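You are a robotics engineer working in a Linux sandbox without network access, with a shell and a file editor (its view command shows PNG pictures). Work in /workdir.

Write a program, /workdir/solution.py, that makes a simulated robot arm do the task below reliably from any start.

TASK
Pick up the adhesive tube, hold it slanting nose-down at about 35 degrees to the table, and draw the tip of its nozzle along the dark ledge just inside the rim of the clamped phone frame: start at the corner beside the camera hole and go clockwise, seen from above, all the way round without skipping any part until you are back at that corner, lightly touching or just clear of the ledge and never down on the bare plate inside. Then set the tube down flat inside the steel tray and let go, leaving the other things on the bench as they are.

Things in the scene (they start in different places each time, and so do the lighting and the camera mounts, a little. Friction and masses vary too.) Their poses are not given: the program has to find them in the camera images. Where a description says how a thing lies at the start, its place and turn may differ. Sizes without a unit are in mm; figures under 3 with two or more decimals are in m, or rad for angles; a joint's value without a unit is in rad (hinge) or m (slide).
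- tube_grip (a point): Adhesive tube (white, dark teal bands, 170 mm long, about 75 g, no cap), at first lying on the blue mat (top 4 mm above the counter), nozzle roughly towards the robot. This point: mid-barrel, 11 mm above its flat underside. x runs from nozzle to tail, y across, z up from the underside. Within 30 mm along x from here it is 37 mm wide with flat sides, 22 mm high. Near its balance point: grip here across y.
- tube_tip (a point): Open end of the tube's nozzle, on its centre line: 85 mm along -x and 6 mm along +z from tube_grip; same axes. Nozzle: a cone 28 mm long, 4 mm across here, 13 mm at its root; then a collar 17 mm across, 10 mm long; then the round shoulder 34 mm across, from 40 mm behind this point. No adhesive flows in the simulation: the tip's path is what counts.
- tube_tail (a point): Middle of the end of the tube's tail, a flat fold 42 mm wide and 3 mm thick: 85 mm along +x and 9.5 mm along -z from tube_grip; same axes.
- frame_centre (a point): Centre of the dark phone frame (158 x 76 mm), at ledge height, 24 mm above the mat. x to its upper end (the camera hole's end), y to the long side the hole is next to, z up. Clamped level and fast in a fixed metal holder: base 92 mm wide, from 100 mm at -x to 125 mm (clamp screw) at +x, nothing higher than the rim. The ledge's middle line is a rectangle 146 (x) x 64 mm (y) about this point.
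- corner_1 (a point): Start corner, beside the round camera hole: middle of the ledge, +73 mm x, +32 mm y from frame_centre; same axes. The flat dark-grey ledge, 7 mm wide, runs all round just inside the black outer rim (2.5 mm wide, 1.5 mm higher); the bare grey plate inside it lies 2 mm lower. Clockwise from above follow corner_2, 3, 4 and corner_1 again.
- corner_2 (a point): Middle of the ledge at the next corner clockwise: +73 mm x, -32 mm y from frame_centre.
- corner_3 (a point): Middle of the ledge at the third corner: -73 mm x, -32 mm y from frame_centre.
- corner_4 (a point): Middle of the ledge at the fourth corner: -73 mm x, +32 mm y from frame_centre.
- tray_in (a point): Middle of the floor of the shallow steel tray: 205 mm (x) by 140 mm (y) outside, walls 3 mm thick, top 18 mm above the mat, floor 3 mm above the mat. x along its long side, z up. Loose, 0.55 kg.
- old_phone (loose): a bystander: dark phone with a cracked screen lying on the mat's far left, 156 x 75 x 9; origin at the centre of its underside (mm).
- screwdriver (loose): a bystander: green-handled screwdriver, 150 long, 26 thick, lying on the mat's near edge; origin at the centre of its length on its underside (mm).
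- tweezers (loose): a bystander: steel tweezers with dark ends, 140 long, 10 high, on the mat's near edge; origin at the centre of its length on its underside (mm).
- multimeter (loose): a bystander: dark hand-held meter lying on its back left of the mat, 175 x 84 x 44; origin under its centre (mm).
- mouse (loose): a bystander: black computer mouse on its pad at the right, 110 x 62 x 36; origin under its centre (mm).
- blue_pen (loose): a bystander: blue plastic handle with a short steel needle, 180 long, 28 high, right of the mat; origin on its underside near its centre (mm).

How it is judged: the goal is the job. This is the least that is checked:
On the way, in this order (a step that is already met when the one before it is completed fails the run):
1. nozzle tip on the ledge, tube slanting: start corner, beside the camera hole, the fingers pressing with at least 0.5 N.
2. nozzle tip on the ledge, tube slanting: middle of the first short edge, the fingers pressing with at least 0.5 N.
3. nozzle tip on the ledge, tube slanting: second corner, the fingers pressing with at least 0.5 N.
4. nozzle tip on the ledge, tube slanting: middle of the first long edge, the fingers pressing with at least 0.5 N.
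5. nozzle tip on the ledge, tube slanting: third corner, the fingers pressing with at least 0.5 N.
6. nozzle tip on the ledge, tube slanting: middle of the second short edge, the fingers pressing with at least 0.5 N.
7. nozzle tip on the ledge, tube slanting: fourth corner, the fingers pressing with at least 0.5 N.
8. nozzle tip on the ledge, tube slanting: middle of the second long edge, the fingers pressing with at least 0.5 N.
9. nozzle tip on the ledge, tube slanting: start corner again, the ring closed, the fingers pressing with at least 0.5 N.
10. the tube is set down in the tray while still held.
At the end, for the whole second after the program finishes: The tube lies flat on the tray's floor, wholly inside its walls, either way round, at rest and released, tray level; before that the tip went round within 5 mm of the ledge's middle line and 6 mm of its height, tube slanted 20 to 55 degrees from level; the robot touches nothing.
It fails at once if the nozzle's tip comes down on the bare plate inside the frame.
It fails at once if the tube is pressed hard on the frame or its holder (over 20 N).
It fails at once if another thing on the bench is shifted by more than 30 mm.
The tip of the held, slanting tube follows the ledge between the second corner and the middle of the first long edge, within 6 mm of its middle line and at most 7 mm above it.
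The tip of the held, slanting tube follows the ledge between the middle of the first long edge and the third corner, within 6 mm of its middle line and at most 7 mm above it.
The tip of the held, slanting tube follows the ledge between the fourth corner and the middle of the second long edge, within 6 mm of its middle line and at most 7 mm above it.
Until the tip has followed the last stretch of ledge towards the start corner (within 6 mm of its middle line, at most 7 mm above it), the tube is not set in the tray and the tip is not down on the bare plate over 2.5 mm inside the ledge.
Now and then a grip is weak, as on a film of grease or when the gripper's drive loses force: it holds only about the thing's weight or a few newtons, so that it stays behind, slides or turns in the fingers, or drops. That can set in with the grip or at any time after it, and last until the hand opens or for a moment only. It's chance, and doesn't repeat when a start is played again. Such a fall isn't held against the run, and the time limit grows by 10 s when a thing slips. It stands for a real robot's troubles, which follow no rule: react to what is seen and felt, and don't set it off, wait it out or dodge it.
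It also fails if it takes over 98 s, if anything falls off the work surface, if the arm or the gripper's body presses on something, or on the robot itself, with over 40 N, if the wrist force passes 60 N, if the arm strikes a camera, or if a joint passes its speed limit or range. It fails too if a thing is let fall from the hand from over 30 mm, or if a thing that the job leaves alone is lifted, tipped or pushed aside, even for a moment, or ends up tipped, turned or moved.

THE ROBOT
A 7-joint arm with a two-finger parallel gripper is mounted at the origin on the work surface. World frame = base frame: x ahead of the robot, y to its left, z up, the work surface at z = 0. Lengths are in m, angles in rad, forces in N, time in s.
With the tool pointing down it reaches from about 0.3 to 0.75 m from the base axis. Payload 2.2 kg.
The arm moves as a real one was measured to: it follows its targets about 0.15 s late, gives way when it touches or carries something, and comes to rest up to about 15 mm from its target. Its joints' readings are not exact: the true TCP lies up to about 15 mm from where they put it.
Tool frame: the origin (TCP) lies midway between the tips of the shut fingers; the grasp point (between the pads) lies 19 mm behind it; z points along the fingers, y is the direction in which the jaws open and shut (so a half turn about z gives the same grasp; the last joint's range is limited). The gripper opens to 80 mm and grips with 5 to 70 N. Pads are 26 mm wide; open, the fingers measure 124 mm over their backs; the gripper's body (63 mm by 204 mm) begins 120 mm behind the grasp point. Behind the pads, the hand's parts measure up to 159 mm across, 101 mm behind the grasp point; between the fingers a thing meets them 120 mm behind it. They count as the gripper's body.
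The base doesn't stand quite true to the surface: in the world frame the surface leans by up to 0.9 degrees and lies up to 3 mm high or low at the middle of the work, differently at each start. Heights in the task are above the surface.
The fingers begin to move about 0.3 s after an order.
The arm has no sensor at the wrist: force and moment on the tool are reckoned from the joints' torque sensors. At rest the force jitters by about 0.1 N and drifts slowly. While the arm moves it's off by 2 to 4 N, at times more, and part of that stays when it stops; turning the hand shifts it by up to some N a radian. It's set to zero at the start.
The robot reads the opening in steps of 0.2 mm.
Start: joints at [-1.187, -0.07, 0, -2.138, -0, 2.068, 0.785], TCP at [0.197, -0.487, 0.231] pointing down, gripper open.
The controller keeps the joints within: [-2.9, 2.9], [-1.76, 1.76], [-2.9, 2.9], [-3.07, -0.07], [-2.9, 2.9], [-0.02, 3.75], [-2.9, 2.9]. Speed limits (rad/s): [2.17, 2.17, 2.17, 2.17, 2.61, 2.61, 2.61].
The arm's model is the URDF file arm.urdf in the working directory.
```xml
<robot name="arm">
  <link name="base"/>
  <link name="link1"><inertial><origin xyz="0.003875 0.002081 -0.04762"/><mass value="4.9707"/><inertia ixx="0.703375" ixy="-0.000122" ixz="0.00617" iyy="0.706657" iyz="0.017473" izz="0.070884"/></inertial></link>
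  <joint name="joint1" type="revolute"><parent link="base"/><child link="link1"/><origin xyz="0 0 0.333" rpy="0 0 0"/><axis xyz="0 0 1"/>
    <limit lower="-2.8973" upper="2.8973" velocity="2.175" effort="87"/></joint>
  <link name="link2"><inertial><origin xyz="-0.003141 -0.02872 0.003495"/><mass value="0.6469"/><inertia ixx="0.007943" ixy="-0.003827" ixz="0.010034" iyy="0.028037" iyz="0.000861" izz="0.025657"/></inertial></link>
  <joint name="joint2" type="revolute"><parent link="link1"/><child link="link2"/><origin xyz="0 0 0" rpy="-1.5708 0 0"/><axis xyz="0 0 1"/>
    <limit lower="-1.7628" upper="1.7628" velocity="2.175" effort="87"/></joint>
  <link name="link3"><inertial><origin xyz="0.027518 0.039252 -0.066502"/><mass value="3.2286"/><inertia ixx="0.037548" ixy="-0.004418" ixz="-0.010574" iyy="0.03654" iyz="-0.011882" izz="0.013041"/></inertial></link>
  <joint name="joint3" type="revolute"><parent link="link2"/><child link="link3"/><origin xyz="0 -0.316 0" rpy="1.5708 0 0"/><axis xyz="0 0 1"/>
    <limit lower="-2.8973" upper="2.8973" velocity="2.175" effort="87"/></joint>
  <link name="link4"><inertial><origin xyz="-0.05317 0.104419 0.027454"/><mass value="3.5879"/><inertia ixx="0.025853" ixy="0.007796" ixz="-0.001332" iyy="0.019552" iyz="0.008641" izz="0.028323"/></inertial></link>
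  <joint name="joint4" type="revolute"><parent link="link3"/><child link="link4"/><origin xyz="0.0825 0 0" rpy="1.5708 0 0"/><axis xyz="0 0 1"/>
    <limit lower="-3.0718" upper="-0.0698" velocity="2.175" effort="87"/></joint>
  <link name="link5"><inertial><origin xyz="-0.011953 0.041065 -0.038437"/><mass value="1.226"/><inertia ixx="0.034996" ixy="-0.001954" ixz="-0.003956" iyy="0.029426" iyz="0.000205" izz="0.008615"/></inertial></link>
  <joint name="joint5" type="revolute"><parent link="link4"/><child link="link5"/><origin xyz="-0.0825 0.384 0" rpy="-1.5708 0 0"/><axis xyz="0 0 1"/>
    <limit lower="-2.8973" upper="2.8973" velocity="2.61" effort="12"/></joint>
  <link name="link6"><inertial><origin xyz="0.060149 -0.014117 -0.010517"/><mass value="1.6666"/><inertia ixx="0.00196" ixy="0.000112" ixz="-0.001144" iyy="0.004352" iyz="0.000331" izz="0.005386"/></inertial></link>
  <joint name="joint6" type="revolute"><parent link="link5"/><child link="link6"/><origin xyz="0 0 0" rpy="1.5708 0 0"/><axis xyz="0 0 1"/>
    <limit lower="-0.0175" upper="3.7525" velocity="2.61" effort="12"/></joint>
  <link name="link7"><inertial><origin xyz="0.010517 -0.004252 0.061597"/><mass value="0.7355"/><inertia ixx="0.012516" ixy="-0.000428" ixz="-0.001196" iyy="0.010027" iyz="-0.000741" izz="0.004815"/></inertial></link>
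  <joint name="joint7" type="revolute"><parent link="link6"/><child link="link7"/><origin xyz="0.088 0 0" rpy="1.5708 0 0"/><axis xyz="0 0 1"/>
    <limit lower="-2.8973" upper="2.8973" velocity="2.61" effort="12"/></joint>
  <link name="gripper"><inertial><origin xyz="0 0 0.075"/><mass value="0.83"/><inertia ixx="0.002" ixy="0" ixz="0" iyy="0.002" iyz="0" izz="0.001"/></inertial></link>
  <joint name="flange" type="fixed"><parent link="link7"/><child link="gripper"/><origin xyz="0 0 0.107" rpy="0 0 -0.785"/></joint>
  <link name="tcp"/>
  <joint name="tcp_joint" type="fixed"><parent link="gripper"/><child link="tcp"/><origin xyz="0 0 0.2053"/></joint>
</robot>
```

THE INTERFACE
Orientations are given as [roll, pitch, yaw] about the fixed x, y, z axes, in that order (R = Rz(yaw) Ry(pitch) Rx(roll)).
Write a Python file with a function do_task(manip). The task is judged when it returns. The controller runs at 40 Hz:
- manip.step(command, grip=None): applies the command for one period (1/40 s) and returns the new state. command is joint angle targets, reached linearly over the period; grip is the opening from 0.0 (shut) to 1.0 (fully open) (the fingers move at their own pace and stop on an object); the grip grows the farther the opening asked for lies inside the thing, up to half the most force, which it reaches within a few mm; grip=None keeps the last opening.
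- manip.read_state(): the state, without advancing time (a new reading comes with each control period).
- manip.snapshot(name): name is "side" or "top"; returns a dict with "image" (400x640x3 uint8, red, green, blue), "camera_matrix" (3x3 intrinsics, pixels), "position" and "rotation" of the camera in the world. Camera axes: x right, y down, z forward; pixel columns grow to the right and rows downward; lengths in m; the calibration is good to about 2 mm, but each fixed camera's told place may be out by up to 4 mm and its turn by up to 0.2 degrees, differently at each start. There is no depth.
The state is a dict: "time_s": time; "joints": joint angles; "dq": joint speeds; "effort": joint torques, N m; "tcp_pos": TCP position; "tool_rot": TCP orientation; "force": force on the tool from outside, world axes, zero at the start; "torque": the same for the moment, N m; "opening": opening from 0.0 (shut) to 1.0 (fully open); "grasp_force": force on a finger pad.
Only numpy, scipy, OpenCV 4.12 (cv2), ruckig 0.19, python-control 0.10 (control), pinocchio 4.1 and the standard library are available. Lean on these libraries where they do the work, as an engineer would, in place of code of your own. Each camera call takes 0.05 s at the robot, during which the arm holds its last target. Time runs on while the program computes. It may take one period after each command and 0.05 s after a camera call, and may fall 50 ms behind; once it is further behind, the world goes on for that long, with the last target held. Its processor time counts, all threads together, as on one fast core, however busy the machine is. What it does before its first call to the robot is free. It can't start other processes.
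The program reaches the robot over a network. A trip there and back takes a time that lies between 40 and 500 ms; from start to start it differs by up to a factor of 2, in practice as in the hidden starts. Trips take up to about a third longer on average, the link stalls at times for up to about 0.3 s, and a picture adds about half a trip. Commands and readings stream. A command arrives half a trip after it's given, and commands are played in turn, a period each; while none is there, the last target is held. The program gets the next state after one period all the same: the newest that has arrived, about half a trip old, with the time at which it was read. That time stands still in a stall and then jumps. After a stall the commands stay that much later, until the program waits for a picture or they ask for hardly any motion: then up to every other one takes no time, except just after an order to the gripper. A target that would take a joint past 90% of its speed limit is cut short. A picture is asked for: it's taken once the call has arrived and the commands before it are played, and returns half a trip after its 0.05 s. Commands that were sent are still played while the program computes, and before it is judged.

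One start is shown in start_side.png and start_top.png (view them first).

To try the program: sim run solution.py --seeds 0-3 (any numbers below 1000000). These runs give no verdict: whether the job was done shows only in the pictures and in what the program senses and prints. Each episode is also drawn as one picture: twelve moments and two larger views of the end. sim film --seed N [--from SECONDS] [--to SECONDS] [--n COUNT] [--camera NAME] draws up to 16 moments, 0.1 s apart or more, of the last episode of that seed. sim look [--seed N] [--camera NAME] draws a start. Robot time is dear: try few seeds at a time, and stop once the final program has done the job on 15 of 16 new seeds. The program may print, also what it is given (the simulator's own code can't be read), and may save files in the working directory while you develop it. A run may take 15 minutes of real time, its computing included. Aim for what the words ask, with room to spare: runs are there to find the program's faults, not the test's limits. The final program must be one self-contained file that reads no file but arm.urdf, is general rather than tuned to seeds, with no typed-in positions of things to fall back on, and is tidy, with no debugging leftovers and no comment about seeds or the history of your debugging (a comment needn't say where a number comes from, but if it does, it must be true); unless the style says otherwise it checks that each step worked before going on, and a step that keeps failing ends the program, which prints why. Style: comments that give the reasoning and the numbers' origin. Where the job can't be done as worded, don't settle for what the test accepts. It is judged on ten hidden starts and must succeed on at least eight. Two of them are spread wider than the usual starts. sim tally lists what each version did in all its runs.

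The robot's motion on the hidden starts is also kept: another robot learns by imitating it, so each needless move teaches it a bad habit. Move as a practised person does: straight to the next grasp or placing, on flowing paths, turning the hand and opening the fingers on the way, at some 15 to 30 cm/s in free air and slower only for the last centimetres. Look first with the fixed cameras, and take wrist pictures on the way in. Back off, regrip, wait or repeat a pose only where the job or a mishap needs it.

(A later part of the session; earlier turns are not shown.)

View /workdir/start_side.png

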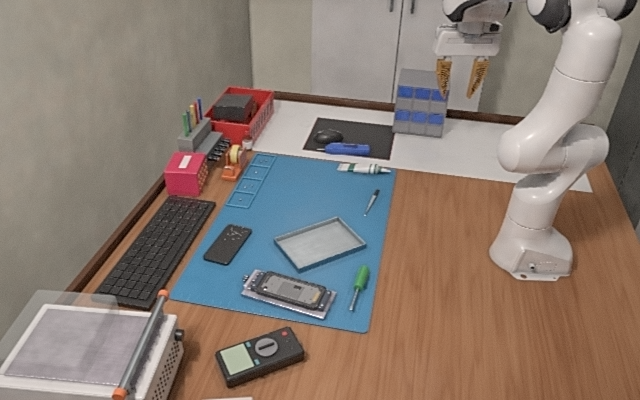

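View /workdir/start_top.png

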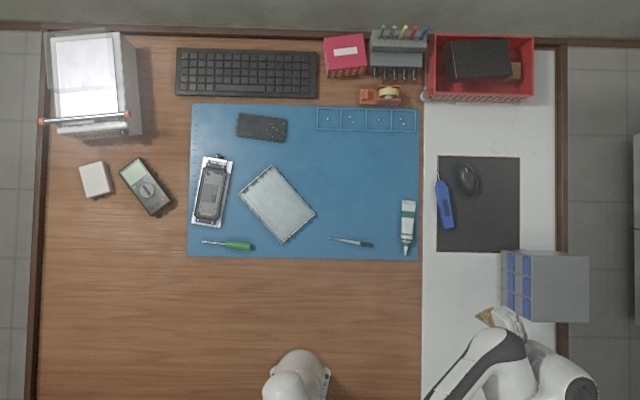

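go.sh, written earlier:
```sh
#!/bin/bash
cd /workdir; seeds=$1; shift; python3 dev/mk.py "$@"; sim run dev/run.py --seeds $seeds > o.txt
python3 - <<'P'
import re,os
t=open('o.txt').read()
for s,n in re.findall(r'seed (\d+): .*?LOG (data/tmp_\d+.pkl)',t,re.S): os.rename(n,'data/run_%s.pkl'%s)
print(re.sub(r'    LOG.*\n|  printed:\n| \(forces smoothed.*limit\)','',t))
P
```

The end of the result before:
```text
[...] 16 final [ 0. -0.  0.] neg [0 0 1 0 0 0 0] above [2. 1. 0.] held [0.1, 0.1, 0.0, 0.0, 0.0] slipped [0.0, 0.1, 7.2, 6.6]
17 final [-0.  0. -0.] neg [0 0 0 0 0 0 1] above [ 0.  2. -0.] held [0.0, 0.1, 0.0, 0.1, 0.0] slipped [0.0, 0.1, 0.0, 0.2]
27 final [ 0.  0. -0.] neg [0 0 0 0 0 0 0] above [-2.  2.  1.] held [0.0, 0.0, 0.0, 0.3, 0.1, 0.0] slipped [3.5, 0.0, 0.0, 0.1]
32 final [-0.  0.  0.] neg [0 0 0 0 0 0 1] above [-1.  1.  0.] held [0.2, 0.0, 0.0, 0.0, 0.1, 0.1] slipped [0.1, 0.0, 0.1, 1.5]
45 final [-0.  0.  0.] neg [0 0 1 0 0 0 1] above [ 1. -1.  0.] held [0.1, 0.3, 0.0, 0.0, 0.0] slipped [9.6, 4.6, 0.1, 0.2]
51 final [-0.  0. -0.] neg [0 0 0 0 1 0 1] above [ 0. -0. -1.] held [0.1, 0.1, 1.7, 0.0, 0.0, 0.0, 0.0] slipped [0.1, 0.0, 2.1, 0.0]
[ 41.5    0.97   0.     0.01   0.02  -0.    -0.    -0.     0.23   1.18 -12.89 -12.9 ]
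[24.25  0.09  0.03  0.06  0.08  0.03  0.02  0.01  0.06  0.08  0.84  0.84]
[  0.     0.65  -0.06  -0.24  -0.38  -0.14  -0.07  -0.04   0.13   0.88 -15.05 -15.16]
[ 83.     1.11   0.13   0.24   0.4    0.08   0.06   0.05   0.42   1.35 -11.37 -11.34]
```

```bash
cd /workdir && export OMP_NUM_THREADS=1 OPENBLAS_NUM_THREADS=1; cat > dev/dip.py <<'E'

class _Wrap:
    """Development only: show the program a short dip of the pad force."""
    def __init__(s,m):s.m=m;s.k={}
    def read_state(s):return s.m.read_state()
    def snapshot(s,n):return s.m.snapshot(n)
    def step(s,c,g=None):
        r=s.m.step(c,g);e=_JOB.edges_done
        if _JOB.holding:
            s.k[e]=s.k.get(e,0)+1
            if 0<=s.k[e]-{0:35,1:60}.get(e,9999)<6:r=dict(r,grasp_force=8.)
        return r
E
dev/go.sh 12,15 dip; python3 dev/an.py "[12,15]" | grep -v innov
```

View /workdir/m.png

```text
seed 12: ran (33.96 s, 1.38 s of it while the program computed)
  peaks: {'wrist_N': 12.36, 'joint_speed': 0.43}
    7.2 s: the grip gave way
    the tip met the ledge +0.1 mm from where the cameras put it
    edge 1: tip 1.5 mm from the corner, 2.9 mm above the ledge
    16.4 s: the grip gave way
    edge 2: tip 0.7 mm from the corner, 2.3 mm above the ledge
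    edge 3: tip 0.4 mm from the corner, 1.6 mm above the ledge
    edge 4: tip 0.1 mm from the corner, 2.9 mm above the ledge
    the tube lies 13 mm from the tray's nearest wall
    done
seed 15: ran (32.93 s, 1.5 s of it while the program computed)
  peaks: {'wrist_N': 11.51, 'joint_speed': 0.44}
    6.0 s: the grip gave way
    the tip met the ledge +1.1 mm from where the cameras put it
    edge 1: tip 1.5 mm from the corner, 3.1 mm above the ledge
    15.9 s: the grip gave way
    edge 2: tip 0.4 mm from the corner, 2.0 mm above the ledge
    edge 3: tip 0.8 mm from the corner, 1.9 mm above the ledge
    edge 4: tip 0.7 mm from the corner, 2.7 mm above the ledge
    the tube lies 14 mm from the tray's nearest wall
    done
seed 12 drawn, picture: /workdir/pics/film_120_12.png
seed 15 drawn, picture: /workdir/pics/film_120_15.png
2 run

scores [1.17 0.77 0.77 0.87 0.86 0.84 0.84 0.74 0.74 0.74 0.74 0.83 0.84 0.87 0.86 0.32 0.65 0.   0.  ] misfit [0.3  0.36 0.27 0.25 0.25 0.23 0.23 0.25 0.27 0.29 0.2  0.25 0.25 0.25]
off [ -0.13   8.05   3.38   2.21  30.19 -14.56  19.13] sh [ 1.89  1.09 -0.37] seat [-0.06  0.16 -9.17] drag [ 0.01 -0.13  0.    0.08  0.08 -0.03 -0.04  1.03  1.65  0.75  0.75  0.87  0.81  0.39  2.65  0.26  0.  ]
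scores [1.01 0.8  0.8  0.86 0.86 0.89 0.89 0.8  0.8  0.89 0.89 0.84 0.85 0.88 0.88 0.21 0.3  0.24 0.24] misfit [0.33 0.34 0.29 0.26 0.29 0.26 0.3  0.31 0.27 0.19 0.19 0.25 0.26]
off [  1.74   2.54   0.77  -4.95  22.67 -14.26  24.13] sh [-3.09  0.74  0.35] seat [-0.35 -0.12 -7.65] drag [-0.13 -0.08  0.    0.03  0.1  -0.05 -0.04  1.    1.62  0.75  0.73  0.9   0.8   0.38  2.36  0.24  0.  ]
```

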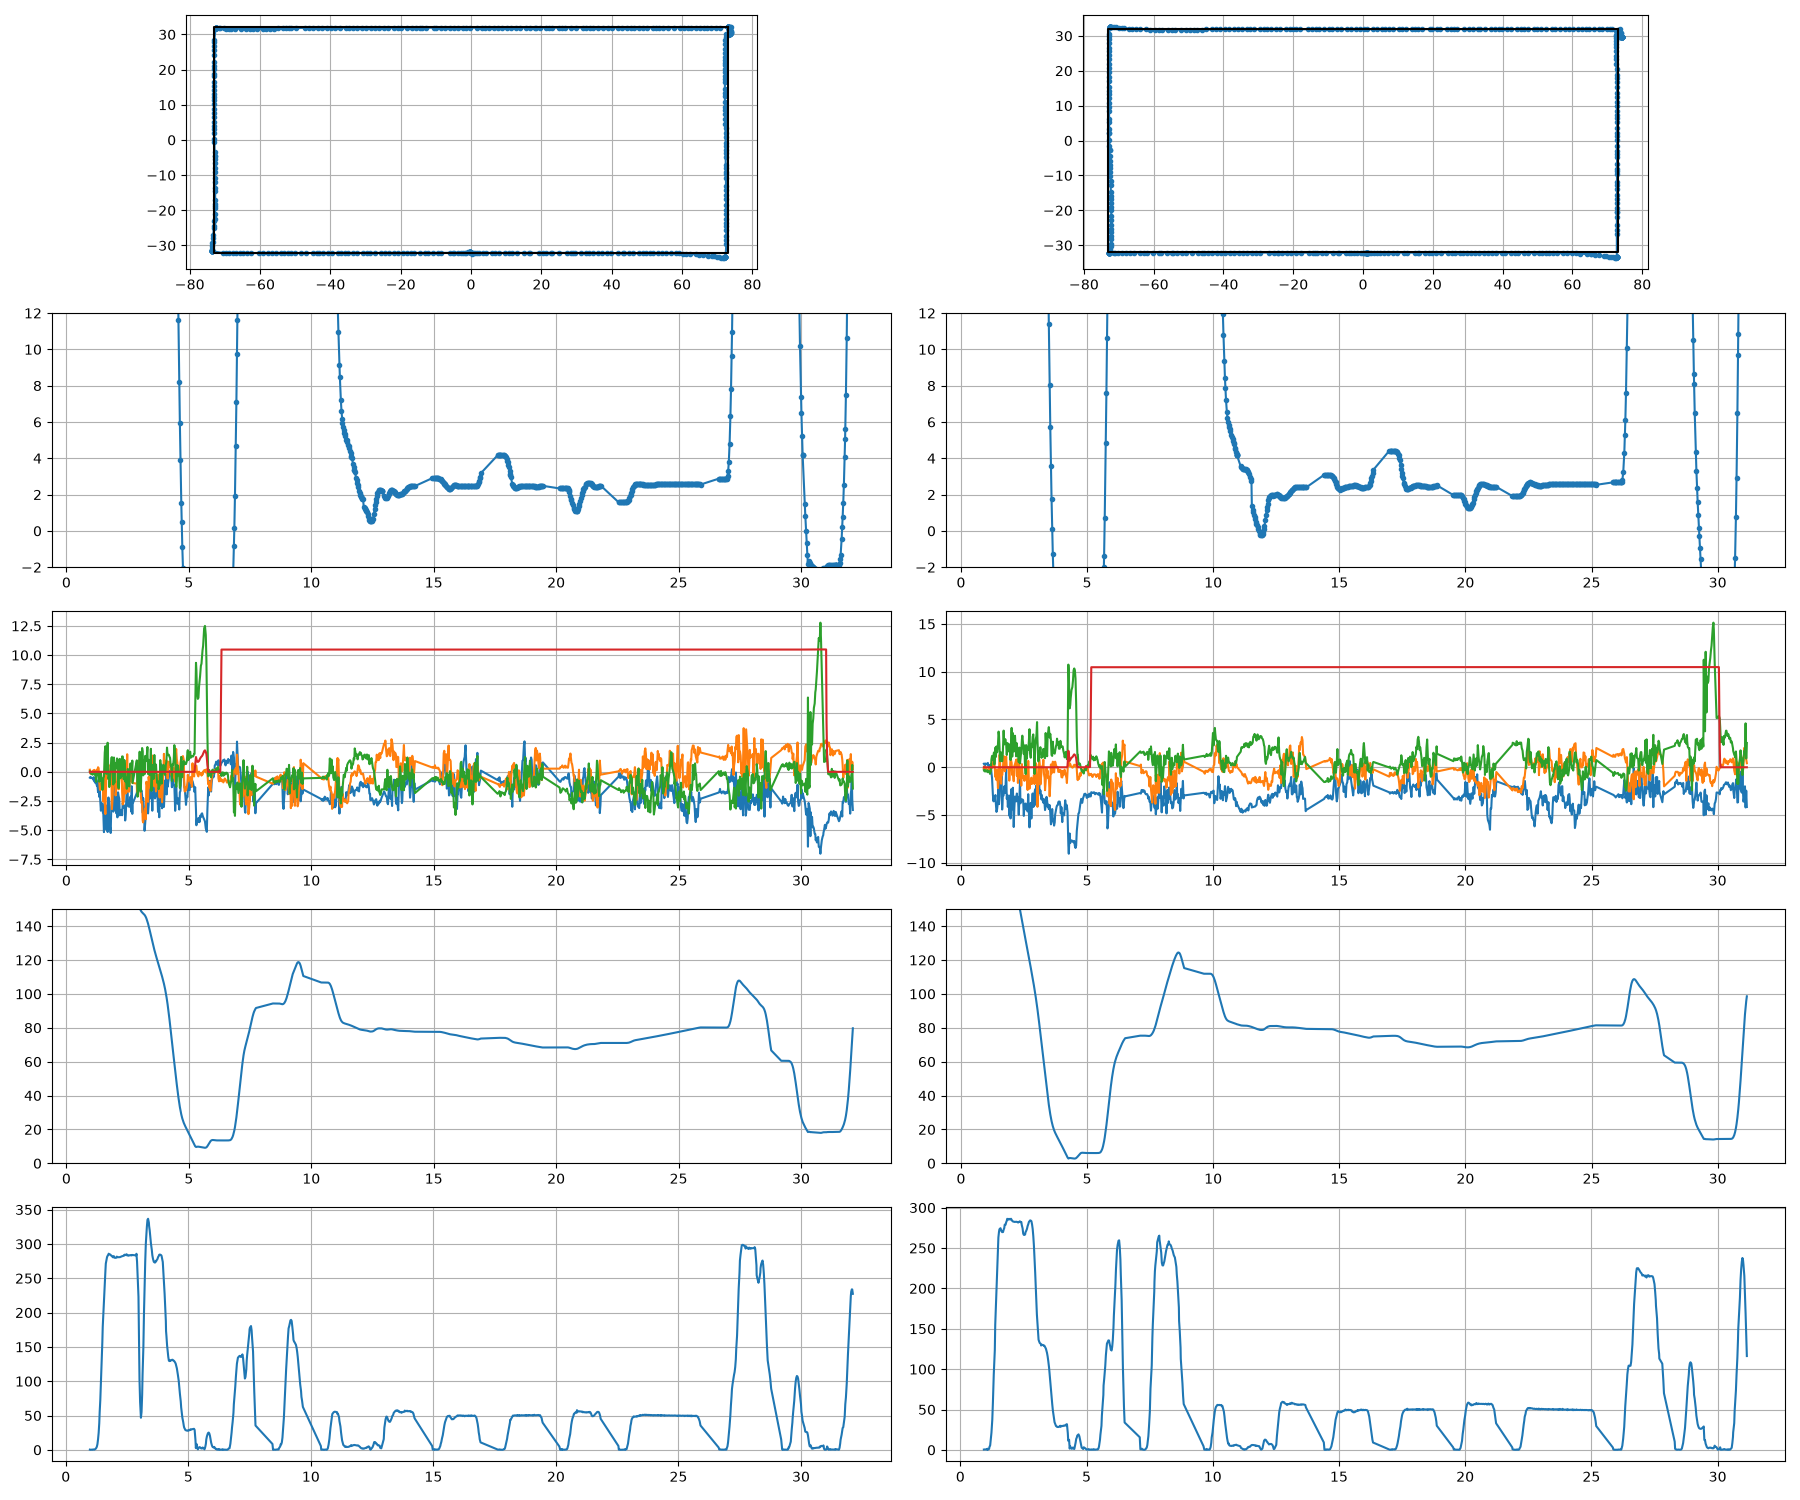

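```bash
cd /workdir && sed -n '/^def locate_tube/,/^def fallen/p;/^class Job/,$p' solution.py
```

```text
def locate_tube(photos, guesses, covariance, slip=None):
    """The tube's pose and its covariance near the best of some guesses; None if it isn't there.
    `slip` widens the covariance, but a pose from the wider search must do clearly better."""
    evidence = [tube_evidence(photo) for photo in photos]
    (score, start), guess = max(((search_tube(photos, evidence, guess, covariance), guess)
                                 for guess in guesses), key=lambda found: found[0][0])
    starts = [(score, start)]
    if score < 0.6:         # in front of a glaring tray, nothing looks newly white
        starts.append((score, guess))
    if slip is not None:
        covariance = covariance + slip
        if score < 0.9:     # a tube in plain view scores about 1.1
            wide = search_tube(photos, evidence, guess, covariance)
            if wide[0] > score + 0.1:
                starts.append(wide)
    score, fit = max(((score, TUBE.fit(photos, start, guess, covariance))
                      for score, start in starts), key=lambda found: found[1].explained)
    # A shadow can fit the outline too, but lacks the bands: 0.3 to 0.6 darker than the white.
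    teal, white = np.cumsum(fit.weights[:2])
    banded = 0 < teal < 0.8 * white
    if fit.misfit < MAX_MISFIT and (score > 0.3 or banded and fit.misfit < 0.4):
        return fit.pose, fit.covariance
    return None


def fallen_tube_guesses(photos, mat):
class Job:
    def __init__(self, manip):
        self.arm, self.hand = Arm(manip), Hand()
        self.holding = False
        self.on_ledge = False
        self.edges_done = 0

    # -- looking

    def survey(self):
        """Find everything while the arm is still out of the way."""
        shots = self.arm.snapshots(("top", "side"))
        top, side = (Photo(shot) for shot in shots)
        self.bench = {"top": top, "side": side}
        self.mat, plain = find_mat(top)
        frame = find_on_mat(plain, self.mat, "frame", FRAME_LOOK, LEDGE_HEIGHT, 0.25)
        self.frame = register_on_frame(top, side, frame)
        plain.centre = top.centre
        # Heights are reckoned from the frame's, which the cameras now agree on.
        self.mat[0][2, 3] = self.frame[2, 3] - LEDGE_HEIGHT
        self.tray = find_on_mat(plain, self.mat, "tray", TRAY_LOOK, 10 * MM, 0.02)
        # Shiny edges of these two could pass for the tube, so they are covered first.
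        for pose, x, y in ((self.frame, 105, 48), (self.tray, 105, 72)):
            outline = np.array([(x, y, 0), (x, -y, 0), (-x, -y, 0), (-x, y, 0)]) * MM
            plain.rgb[plain.silhouette(apply(pose, outline))] = plain.rgb[0, 0]
        guess = find_on_mat(plain, self.mat, "tube", TUBE_LOOK, 17 * MM, 0.25) @ rigid(-6 * MM * UP)
        for photo in (top, side):
            photo.without(apply(guess, TUBE.quads))
        found = locate_tube([Photo(shots[0], top), Photo(shots[1], side)], [guess],
                            spread((3, 3, 5), (0.7, 0.7, 2)))
        if found is None:
            raise GiveUp("what the top camera took for the tube doesn't fit its shape")
        self.lying = found
        self.first_place = found[0]
        # The surface leans by up to 0.9 degrees. The frame's fit gave its pitch; the tube's
        # height (good to about 1.5 mm) gives its roll, and the two the tray's height.
        _, across, height = apply(np.linalg.inv(self.frame), found[0][:3, 3])
        rise = height + LEDGE_HEIGHT - GRIP_HEIGHT
        roll = rise * across / (across ** 2 + (1.5 * MM / (0.45 * DEG)) ** 2)
        self.frame = self.frame @ rigid(rpy=(roll, 0, 0))
        tray = apply(np.linalg.inv(self.frame), self.tray[:3, 3])
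        self.tray[:3, 3] = apply(self.frame, (*tray[:2], TRAY_FLOOR - LEDGE_HEIGHT))

    def photograph(self, names):
        photos = [Photo(shot, self.bench[name])
                  for name, shot in zip(names, self.arm.snapshots(names))]
        for photo in photos:
            photo.mask_hand(self.hand.tool(self.arm.joints), self.arm.opening)
        return photos

    def sight_held_tube(self):
        """Correct the hand's estimate from pictures.
        Returns whether the tube was seen, and whether it is still seated as it was."""
        # An upright hand hides the tube from the top camera; one leaning back shows its tail.
        leaning = self.hand.tool(self.arm.joints)[2, 2] > -np.cos(18 * DEG)
        photos = self.photograph(("top", "side") if leaning else ("side",))
        q = self.arm.joints
        self.hand.arrive(q)
        self.hand.loosen(spread((0.2, 0, 0.2), (0, 0.3, 0)))        # creep in the soft pads
        expected, doubt = self.hand.expected_sighting(q)
        found = locate_tube(photos, [expected], 2 * doubt + spread((2, 2, 2), (0.5, 1, 1)), SLIP)
        if found is None:
            return False, False
        pose, noise = found
        noise = noise + spread((0.4, 0.5, 0.5), (1, 0.3, 0.3))      # scatter between sightings
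        free = [0, 2, 4]                                            # the ways it can slip
        error = twist_between(expected, pose)[free]
        seated = error @ np.linalg.solve((doubt + noise)[np.ix_(free, free)], error) < 5 ** 2
        if not seated:
            self.hand.loosen(SLIP)
        self.hand.saw(q, pose, noise)
        return True, seated

    def look_for_tube_near(self, pose):
        """Find a tube that lies under the raised hand, where only the side camera sees it."""
        return locate_tube(self.photograph(("side",)), [pose], spread((6, 8, 1.5), (1, 1, 5)),
                           spread((6, 6, 0), (0, 2, 5)))

    def search_bench_for_tube(self):
        """Draw the hand back over the bare bench, out of both cameras' way, and search."""
        q = self.arm.joints
        back = rigid(rpy=(0, 0, q[0])) @ rigid((0.32, 0, 0.2)) @ HAND_DOWN
        wrist = self.hand.place_tool(q, [back, back @ HALF_TURN])[WRIST]
        # The fingers stay as they are until they are clear of whatever the tube fell against.
        self.move([(self.hand.tool(q)[:3, 3] + 30 * MM * UP, q[WRIST], NEAR),
                   (back[:3, 3], wrist, FAST)])
        for _ in range(2):      # it may still have been rolling the first time
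            photos = self.photograph(("top", "side"))
            found = locate_tube(photos, fallen_tube_guesses(photos, self.mat),
                                spread((6, 6, 12), (10, 10, 7)))
            if found is not None:
                # Among other things' shadows and glints the fit is less sure than it reckons.
                return found[0], found[1] + spread((2, 2, 6), (3, 3, 1))
        raise GiveUp("the tube fell and can't be found")

    # -- moving

    def grip_is_firm(self):
        return self.arm.state["grasp_force"] > FIRM_GRIP and self.fingers_span_barrel()

    def fingers_span_barrel(self):
        return BARREL[0] < self.arm.opening < BARREL[1]

    def barrel_is_gone(self):
        return self.arm.opening < BARREL[0]

    def expect_firm_grip(self, _=None):
        if not self.grip_is_firm():
            raise Falter("the grip gave way")

    def expect_tube(self, _=None):
        if self.barrel_is_gone():
            raise Mishap("the tube fell")

    def move(self, legs, point=np.zeros(3), opening=None, stop=None, rounding=0.5):
        path, _ = self.hand.path(self.arm.joints, point, legs, rounding)
        self.arm.follow(path, opening, stop)

    def move_to_touch(self, legs, point=np.zeros(3), opening=None):
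        """Go along the legs, the last slowly downwards, until something is felt below.
        Returns whether it was."""
        path, last_leg = self.hand.path(self.arm.joints, point, legs)
        recent = deque(maxlen=24)
        pad_force = self.arm.state["grasp_force"]

        def touched(i):
            if self.holding:
                self.expect_tube()
            recent.append(self.arm.state["force"][2])
            # The force wanders by several N, so look for a rise over its recent level; a
            # larger one while the hand is still fast. Open fingers also feel it on their pads.
            rise = min(list(recent)[-2:]) - np.median(recent)
            if i < last_leg:
                return rise > 12
            return rise > 4.5 or not self.holding and self.arm.state["grasp_force"] > pad_force + 1

        return self.arm.follow(path, opening, touched)

    # -- the steps

    def pick(self):
        """Come down astride the tube until the fingertips feel what it lies on, then grip."""
        lying, noise = self.lying
        on_mat = lying is self.first_place      # a fallen tube may be propped up on something
        q = self.arm.joints
        underside = lying[:3, 3] - GRIP_HEIGHT * UP
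        pitch = 0 if on_mat else np.clip(-np.arcsin(lying[2, 0]), -15 * DEG, 15 * DEG)
        grasp = rigid(underside, (0, pitch, heading(lying))) @ HAND_DOWN

        def over(height):
            goal = rigid(height * UP) @ grasp
            return self.hand.place_tool(q, [goal, goal @ HALF_TURN])

        doubt = self.hand.fingertip_doubt(over(0))
        margin = min(2 * np.sqrt(doubt[2] ** 2 + noise[2, 2]) + 4 * MM, 20 * MM)
        # Fingers that reached past a propped tube would later land before it does.
        depth = margin if on_mat else doubt[2]
        legs = [(underside + height * UP, over(height)[WRIST], speed) for height, speed
                in ((90 * MM, FAST), (margin, NEAR), (-depth, FEEL))]
        if np.linalg.norm((self.hand.tool(q)[:3, 3] - underside)[:2]) < 20 * MM:
            legs = legs[1:]
        touched = self.move_to_touch(
            legs, opening=NARROW_OPENING if doubt.max() < 4 * MM else WIDE_OPENING)
        q = self.arm.joints
        here = self.hand.tool(q)[:3, 3]
        if touched and on_mat and abs(here[2] - underside[2]) < margin:
            self.hand.fingers_touched(q, underside[2])
            here = self.hand.tool(q)[:3, 3]
        # The fingers take 0.3 s to start, time enough to lift them a little.
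        self.move([(here + FINGER_LIFT * UP, q[WRIST], FEEL)], opening=0.0, rounding=0.25)
        self.arm.wait(self.grip_is_firm, 1.5)
        if not self.grip_is_firm():
            missed = not self.fingers_span_barrel()
            self.open_fingers()
            if missed:
                self.lying = self.search_bench_for_tube()
            raise Mishap("the fingers missed the barrel" if missed else "the grip is weak")
        self.hand.forget_bias(self.frame[:3, 3] - self.bench["side"].eye)
        self.hand.gripped(self.arm.joints, lying, noise)
        self.set_holding(True)

    def set_holding(self, holding):
        self.arm.drag.add_weight(TUBE_WEIGHT * (holding - self.holding))
        self.holding = holding

    def drawing_wrist(self):
        """Wrist angles that slant the tube, nose towards the robot, over the frame's middle.

        They are kept all the way round: a wrist that doesn't move adds no friction error,
        and the slant changes by only a few degrees. The side camera then sees the nozzle
        and the top camera the tail.
        """
        q = self.arm.joints
        q[4], q[6] = 0, SQUARE if self.hand.seat[0, 0] > 0 else SQUARE - np.pi
        # Turn the nozzle out of the arm's plane until the side camera sees the tube about
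        # broadside; else a finger would hide it.
        sight = self.frame[:3, 3] - self.bench["side"].eye
        broadside = np.arctan2(sight[0], -sight[1]) - 12 * DEG
        q[6] += np.clip(np.arctan2(self.frame[1, 3], self.frame[0, 3]) - broadside,
                        -10 * DEG, 25 * DEG)
        tip, corners = self.hand.tip(), apply(self.frame, RING)
        # Close to the base the elbow runs out of bend; less slant then eases it.
        for slant in SLANT - np.arange(0, 11, 2) * DEG:
            for _ in range(5):
                q = self.hand.place_point(q, tip, self.frame[:3, 3])
                q[5] += slant - np.arcsin(self.hand.tube(q)[2, 0])
            if all(within_limits(self.hand.place_point(q, tip, corner + HOVER * UP))
                   for corner in corners):
                return q[WRIST]
        raise GiveUp("the frame is out of reach of a slanting tube")

    def tip_on_frame(self):
        """The tip in the frame's axes."""
        return apply(np.linalg.inv(self.frame) @ self.hand.tube(self.arm.joints), TIP)

    def nearest_on_edge(self, ahead=0.0):
        """In the frame's axes, the point of the current edge abreast of the tip, or ahead of it."""
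        start, end = RING[self.edges_done:self.edges_done + 2]
        length = np.linalg.norm(end - start)
        way = (self.tip_on_frame() - start) @ (end - start) / length
        return start + (end - start) * np.clip((way + ahead) / length, 0, 1)

    def tip_is_at(self, spot):
        """Stricter than the 5 mm sideways and 6 mm in height that the job allows."""
        miss = self.tip_on_frame() - spot
        return np.hypot(*miss[:2]) < 4 * MM and miss[2] < 5 * MM

    def draw_ring(self):
        """Draw the edges not yet done, checking each by a look at its far corner."""
        if not self.on_ledge:
            corner, next_corner = apply(self.frame, RING[self.edges_done:self.edges_done + 2])
            self.hover_over(corner)
            self.touch_ledge(corner, next_corner)
            self.on_ledge = True
            self.draw_edge(RING[self.edges_done], CREEP)
        while self.edges_done < 4:
            # What the last look corrected is made up within the first few mm.
            self.draw_edge(self.nearest_on_edge(ahead=6 * MM), DRAW)

    def hover_over(self, corner):
        """Bring the tip above a corner, slanting the tube on the way, and see where it is."""
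        wrist = self.drawing_wrist()
        q = self.arm.joints
        here = apply(self.hand.tube(q), TIP)
        above = corner + HOVER * UP
        # Rise clear of the tray and the holder before crossing the mat.
        clear = np.r_[here[:2], max(here[2], above[2] + 10 * MM)]
        self.move([(clear, q[WRIST], NEAR), (above + 15 * MM * UP, wrist, FAST),
                   (above, wrist, NEAR)], self.hand.tip(), stop=self.expect_firm_grip)
        self.expect_seated("on the way to the frame")

    def expect_seated(self, when):
        if not all(self.sight_held_tube()):
            raise Slip(f"the tube slipped {when}")

    def touch_ledge(self, corner, next_corner):
        """Set the tip down on the ledge at a corner, which fixes its height to about 0.4 mm.

        The force reading is too noisy for so light a touch, but the joint readings aren't:
        the descent slows to less than half at once.
        """
        along = (next_corner - corner) / np.linalg.norm(next_corner - corner)
        spot = corner + 2 * MM * along + TIP_TOUCHES * UP       # a little away from the rim
        wrist = self.arm.joints[WRIST]
        path, slow_from = self.hand.path(
            self.arm.joints, self.hand.tip(),
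            [(spot + 5.5 * MM * UP, wrist, DRAW), (spot - 5 * MM * UP, wrist, CREEP)], rounding=0.3)
        # The readings show the slow part only after the delay and the rounding.
        slow_from += round((self.arm.drag.delay() + 0.25) / DT)
        recent = deque(maxlen=8)

        def touched(i):
            self.expect_firm_grip()
            now = self.arm.state["time_s"]
            recent.append((now, self.tip_on_frame()[2]))
            then, height_then = recent[0]
            # A stalled link stops the arm too.
            return (i >= slow_from and now > self.arm.stalled_until and now - then > 5 * DT
                    and height_then - recent[-1][1] < 0.55 * CREEP * (now - then))

        if not self.arm.follow(path, stop=touched, learn=False):
            raise Slip("the tip didn't feel the ledge")
        print(f"the tip met the ledge {(self.tip_on_frame()[2] - TIP_TOUCHES) / MM:+.1f} mm "
              "from where the cameras put it")
        # By now the pads have yielded some 0.3 mm.
        self.hand.tip_touched(self.arm.joints, spot[2] - 0.3 * MM)
        self.hand.loosen(spread((0, 0, 0), (0, 0.6, 0)))        # it may turn the tube a little

    def draw_edge(self, first_spot, first_speed):
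        """Join the current edge at a spot (in the frame's axes) and follow it to its end."""
        corner = RING[self.edges_done + 1]
        wrist = self.arm.joints[WRIST]
        recent = deque(maxlen=24)

        def watch(_):
            self.expect_firm_grip()
            recent.append(np.array(self.arm.state["force"]))
            if np.linalg.norm(np.mean(list(recent)[-3:], 0) - np.median(recent, 0)) > 9:
                raise Mishap("the nozzle ran into something")

        self.move([(apply(self.frame, spot + TIP_HEIGHT * UP), wrist, speed)
                   for spot, speed in ((first_spot, first_speed), (corner, DRAW))],
                  self.hand.tip(), stop=watch, rounding=0.4)
        self.expect_seated("while drawing")
        miss = self.tip_on_frame() - corner
        print(f"edge {self.edges_done + 1}: tip {np.hypot(*miss[:2]) / MM:.1f} mm from the corner, "
              f"{miss[2] / MM:.1f} mm above the ledge")
        if not self.tip_is_at(corner):
            raise Mishap("the tip strayed from the ledge")
        self.edges_done += 1

    def levelling_leg(self, place, height, speed):
        """A leg that holds the tube, either way round, this far above a lying pose. The hand
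        tilts by up to 30 degrees to level it; beyond that it swivels flat as it lands."""
        pitch = np.arcsin(self.hand.seat[2, 0])
        left = pitch - np.clip(pitch, -30 * DEG, 30 * DEG)
        goals = [rigid(height * UP) @ place @ way @ rigid(rpy=(0, left, 0))
                 @ np.linalg.inv(self.hand.seat) for way in (np.eye(4), HALF_TURN)]
        q = self.hand.place_tool(self.arm.joints, goals)
        return place[:3, 3] + height * UP, q[WRIST], speed

    def carry_over(self, place):
        """Bring the tube level above a lying pose, and see whether it really is."""
        q = self.arm.joints
        here = self.hand.tube(q)[:3, 3]
        # 45 mm clears the tray's wall and the holder, even with the tube somewhat tilted.
        self.move([(here + 30 * MM * UP, q[WRIST], NEAR), self.levelling_leg(place, 75 * MM, FAST),
                   self.levelling_leg(place, 45 * MM, NEAR)], self.hand.seat[:3, 3],
                  stop=self.expect_tube)
        seen, seated = self.sight_held_tube()
        if not seated:
            print("the tube has moved in the fingers" if seen else "the tube is hard to see")

    def set_down(self, place):
        """Lower the tube until it lands, and let go. Returns the pose it should lie in."""
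        legs = [self.levelling_leg(place, 12 * MM, NEAR), self.levelling_leg(place, -20 * MM, FEEL)]
        if self.hand.tube(self.arm.joints)[2, 3] < legs[0][0][2]:
            legs = legs[1:]
        if not self.move_to_touch(legs, self.hand.seat[:3, 3]):
            raise Mishap("the tube met nothing to lie on")
        landed = self.hand.tube(self.arm.joints)
        self.open_fingers()
        return rigid((*landed[:2, 3], place[2, 3]), (0, 0, heading(landed)))

    def open_fingers(self):
        """Open where the hand is, easing off any contact meanwhile."""
        q = self.arm.joints
        self.move([(self.hand.tool(q)[:3, 3], q[WRIST], FEEL)], opening=NARROW_OPENING,
                  rounding=0.25)
        if not self.arm.wait(lambda: self.arm.opening > 45 * MM, 2.0):
            raise GiveUp("the fingers don't open")
        self.set_holding(False)

    def rise_and_find(self, lying):
        """Lift the empty hand clear and see how the tube lies: as expected, or elsewhere."""
        q = self.arm.joints
        here = self.hand.tool(q)[:3, 3]
        clear = np.r_[here[:2], max(here[2] + 30 * MM, lying[2, 3] + 80 * MM)]
        self.move([(here + 25 * MM * UP, q[WRIST], NEAR), (clear, q[WRIST], FAST)],
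                  opening=NARROW_OPENING)
        self.lying = self.look_for_tube_near(lying) or self.search_bench_for_tube()

    def tube_is_in_tray(self):
        pose = np.linalg.inv(self.tray) @ self.lying[0]
        room = (TRAY_INSIDE - np.abs(apply(pose, TUBE_OUTLINE)[:, :2])).min()
        print(f"the tube lies {room / MM:.0f} mm from the tray's nearest wall")
        # With its tail on the wall it would tilt by 5 degrees or more.
        return room > -1 * MM and abs(pose[2, 0]) < np.sin(4 * DEG)

    def release_caught_end(self):
        """Fingers that lose the barrel may shut on its nozzle or tail: let that go, low down."""
        def caught():
            return self.arm.state["grasp_force"] > 2

        def let_go_at(legs):
            self.move_to_touch([(goal, self.arm.joints[WRIST], speed) for goal, speed in legs])
            self.open_fingers()

        self.arm.wait(lambda: caught() or self.arm.opening < 1 * MM, 0.6)
        here = self.hand.tool(self.arm.joints)[:3, 3]
        if caught():
            let_go_at([(np.r_[here[:2], min(here[2], self.frame[2, 3] + 40 * MM)], FEEL)])
        if caught():
            # It hangs on an open finger. Wipe it off on free mat, before it drops on something.
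            free = self.first_place[:3, 3]
            let_go_at([(here + 40 * MM * UP, NEAR), (free + 80 * MM * UP, NEAR), (free, FEEL)])

    def recover(self, mishap):
        """End up either holding the tube well enough to go on, or knowing where it lies."""
        if not self.holding:
            return
        self.arm.brake()
        was_on_ledge, self.on_ledge = self.on_ledge, False
        if isinstance(mishap, Falter) and self.grip_is_firm():
            # The force is back. If the tube has hardly moved meanwhile, carry on from here.
            self.hand.loosen(spread((1, 0, 1), (0, 1.5, 0)))
            if all(self.sight_held_tube()):
                self.on_ledge = was_on_ledge and self.tip_is_at(self.nearest_on_edge())
                return
        place = self.lying[0]
        gone = self.hand.tube(self.arm.joints)[:3, 3] - place[:3, 3]
        if self.barrel_is_gone():
            self.set_holding(False)
            self.release_caught_end()
            if np.linalg.norm(gone) < 0.12:     # it may have stayed behind
                self.rise_and_find(place)
            else:
                self.lying = self.search_bench_for_tube()
        elif isinstance(mishap, Slip) and self.edges_done < 4:
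            # A grip that has slipped may go on slipping, so take a fresh one: right here if
            # the tube has only just been lifted, else where it lay at first, on free mat.
            if np.linalg.norm(gone[:2]) > 20 * MM or gone[2] > 40 * MM:
                place = self.first_place
                self.carry_over(place)
            self.lying = self.set_down(place), spread((4, 3, 2), (1, 1, 3))

    def run(self):
        self.survey()
        mishap = None
        for _ in range(MAX_MISHAPS + 1):
            try:
                if mishap:
                    self.recover(mishap)
                if not self.holding:
                    self.pick()
                if self.edges_done < 4:
                    self.draw_ring()
                place = self.tray @ rigid(GRIP_HEIGHT * UP)
                self.carry_over(place)
                self.rise_and_find(self.set_down(place))
                if not self.tube_is_in_tray():
                    # One camera's word isn't enough to disturb it again.
                    self.lying = self.search_bench_for_tube()
                    if not self.tube_is_in_tray():
                        raise Mishap("the tube doesn't lie flat in the tray")
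                return
            except Mishap as error:
                mishap = error
                print(f"{self.arm.state['time_s']:.1f} s: {mishap}")
        raise GiveUp(f"more than {MAX_MISHAPS} mishaps, the last: {mishap}")


def do_task(manip):
    try:
        Job(manip).run()
        print("done")
    except GiveUp as reason:
        print(f"stopped: {reason}")
```

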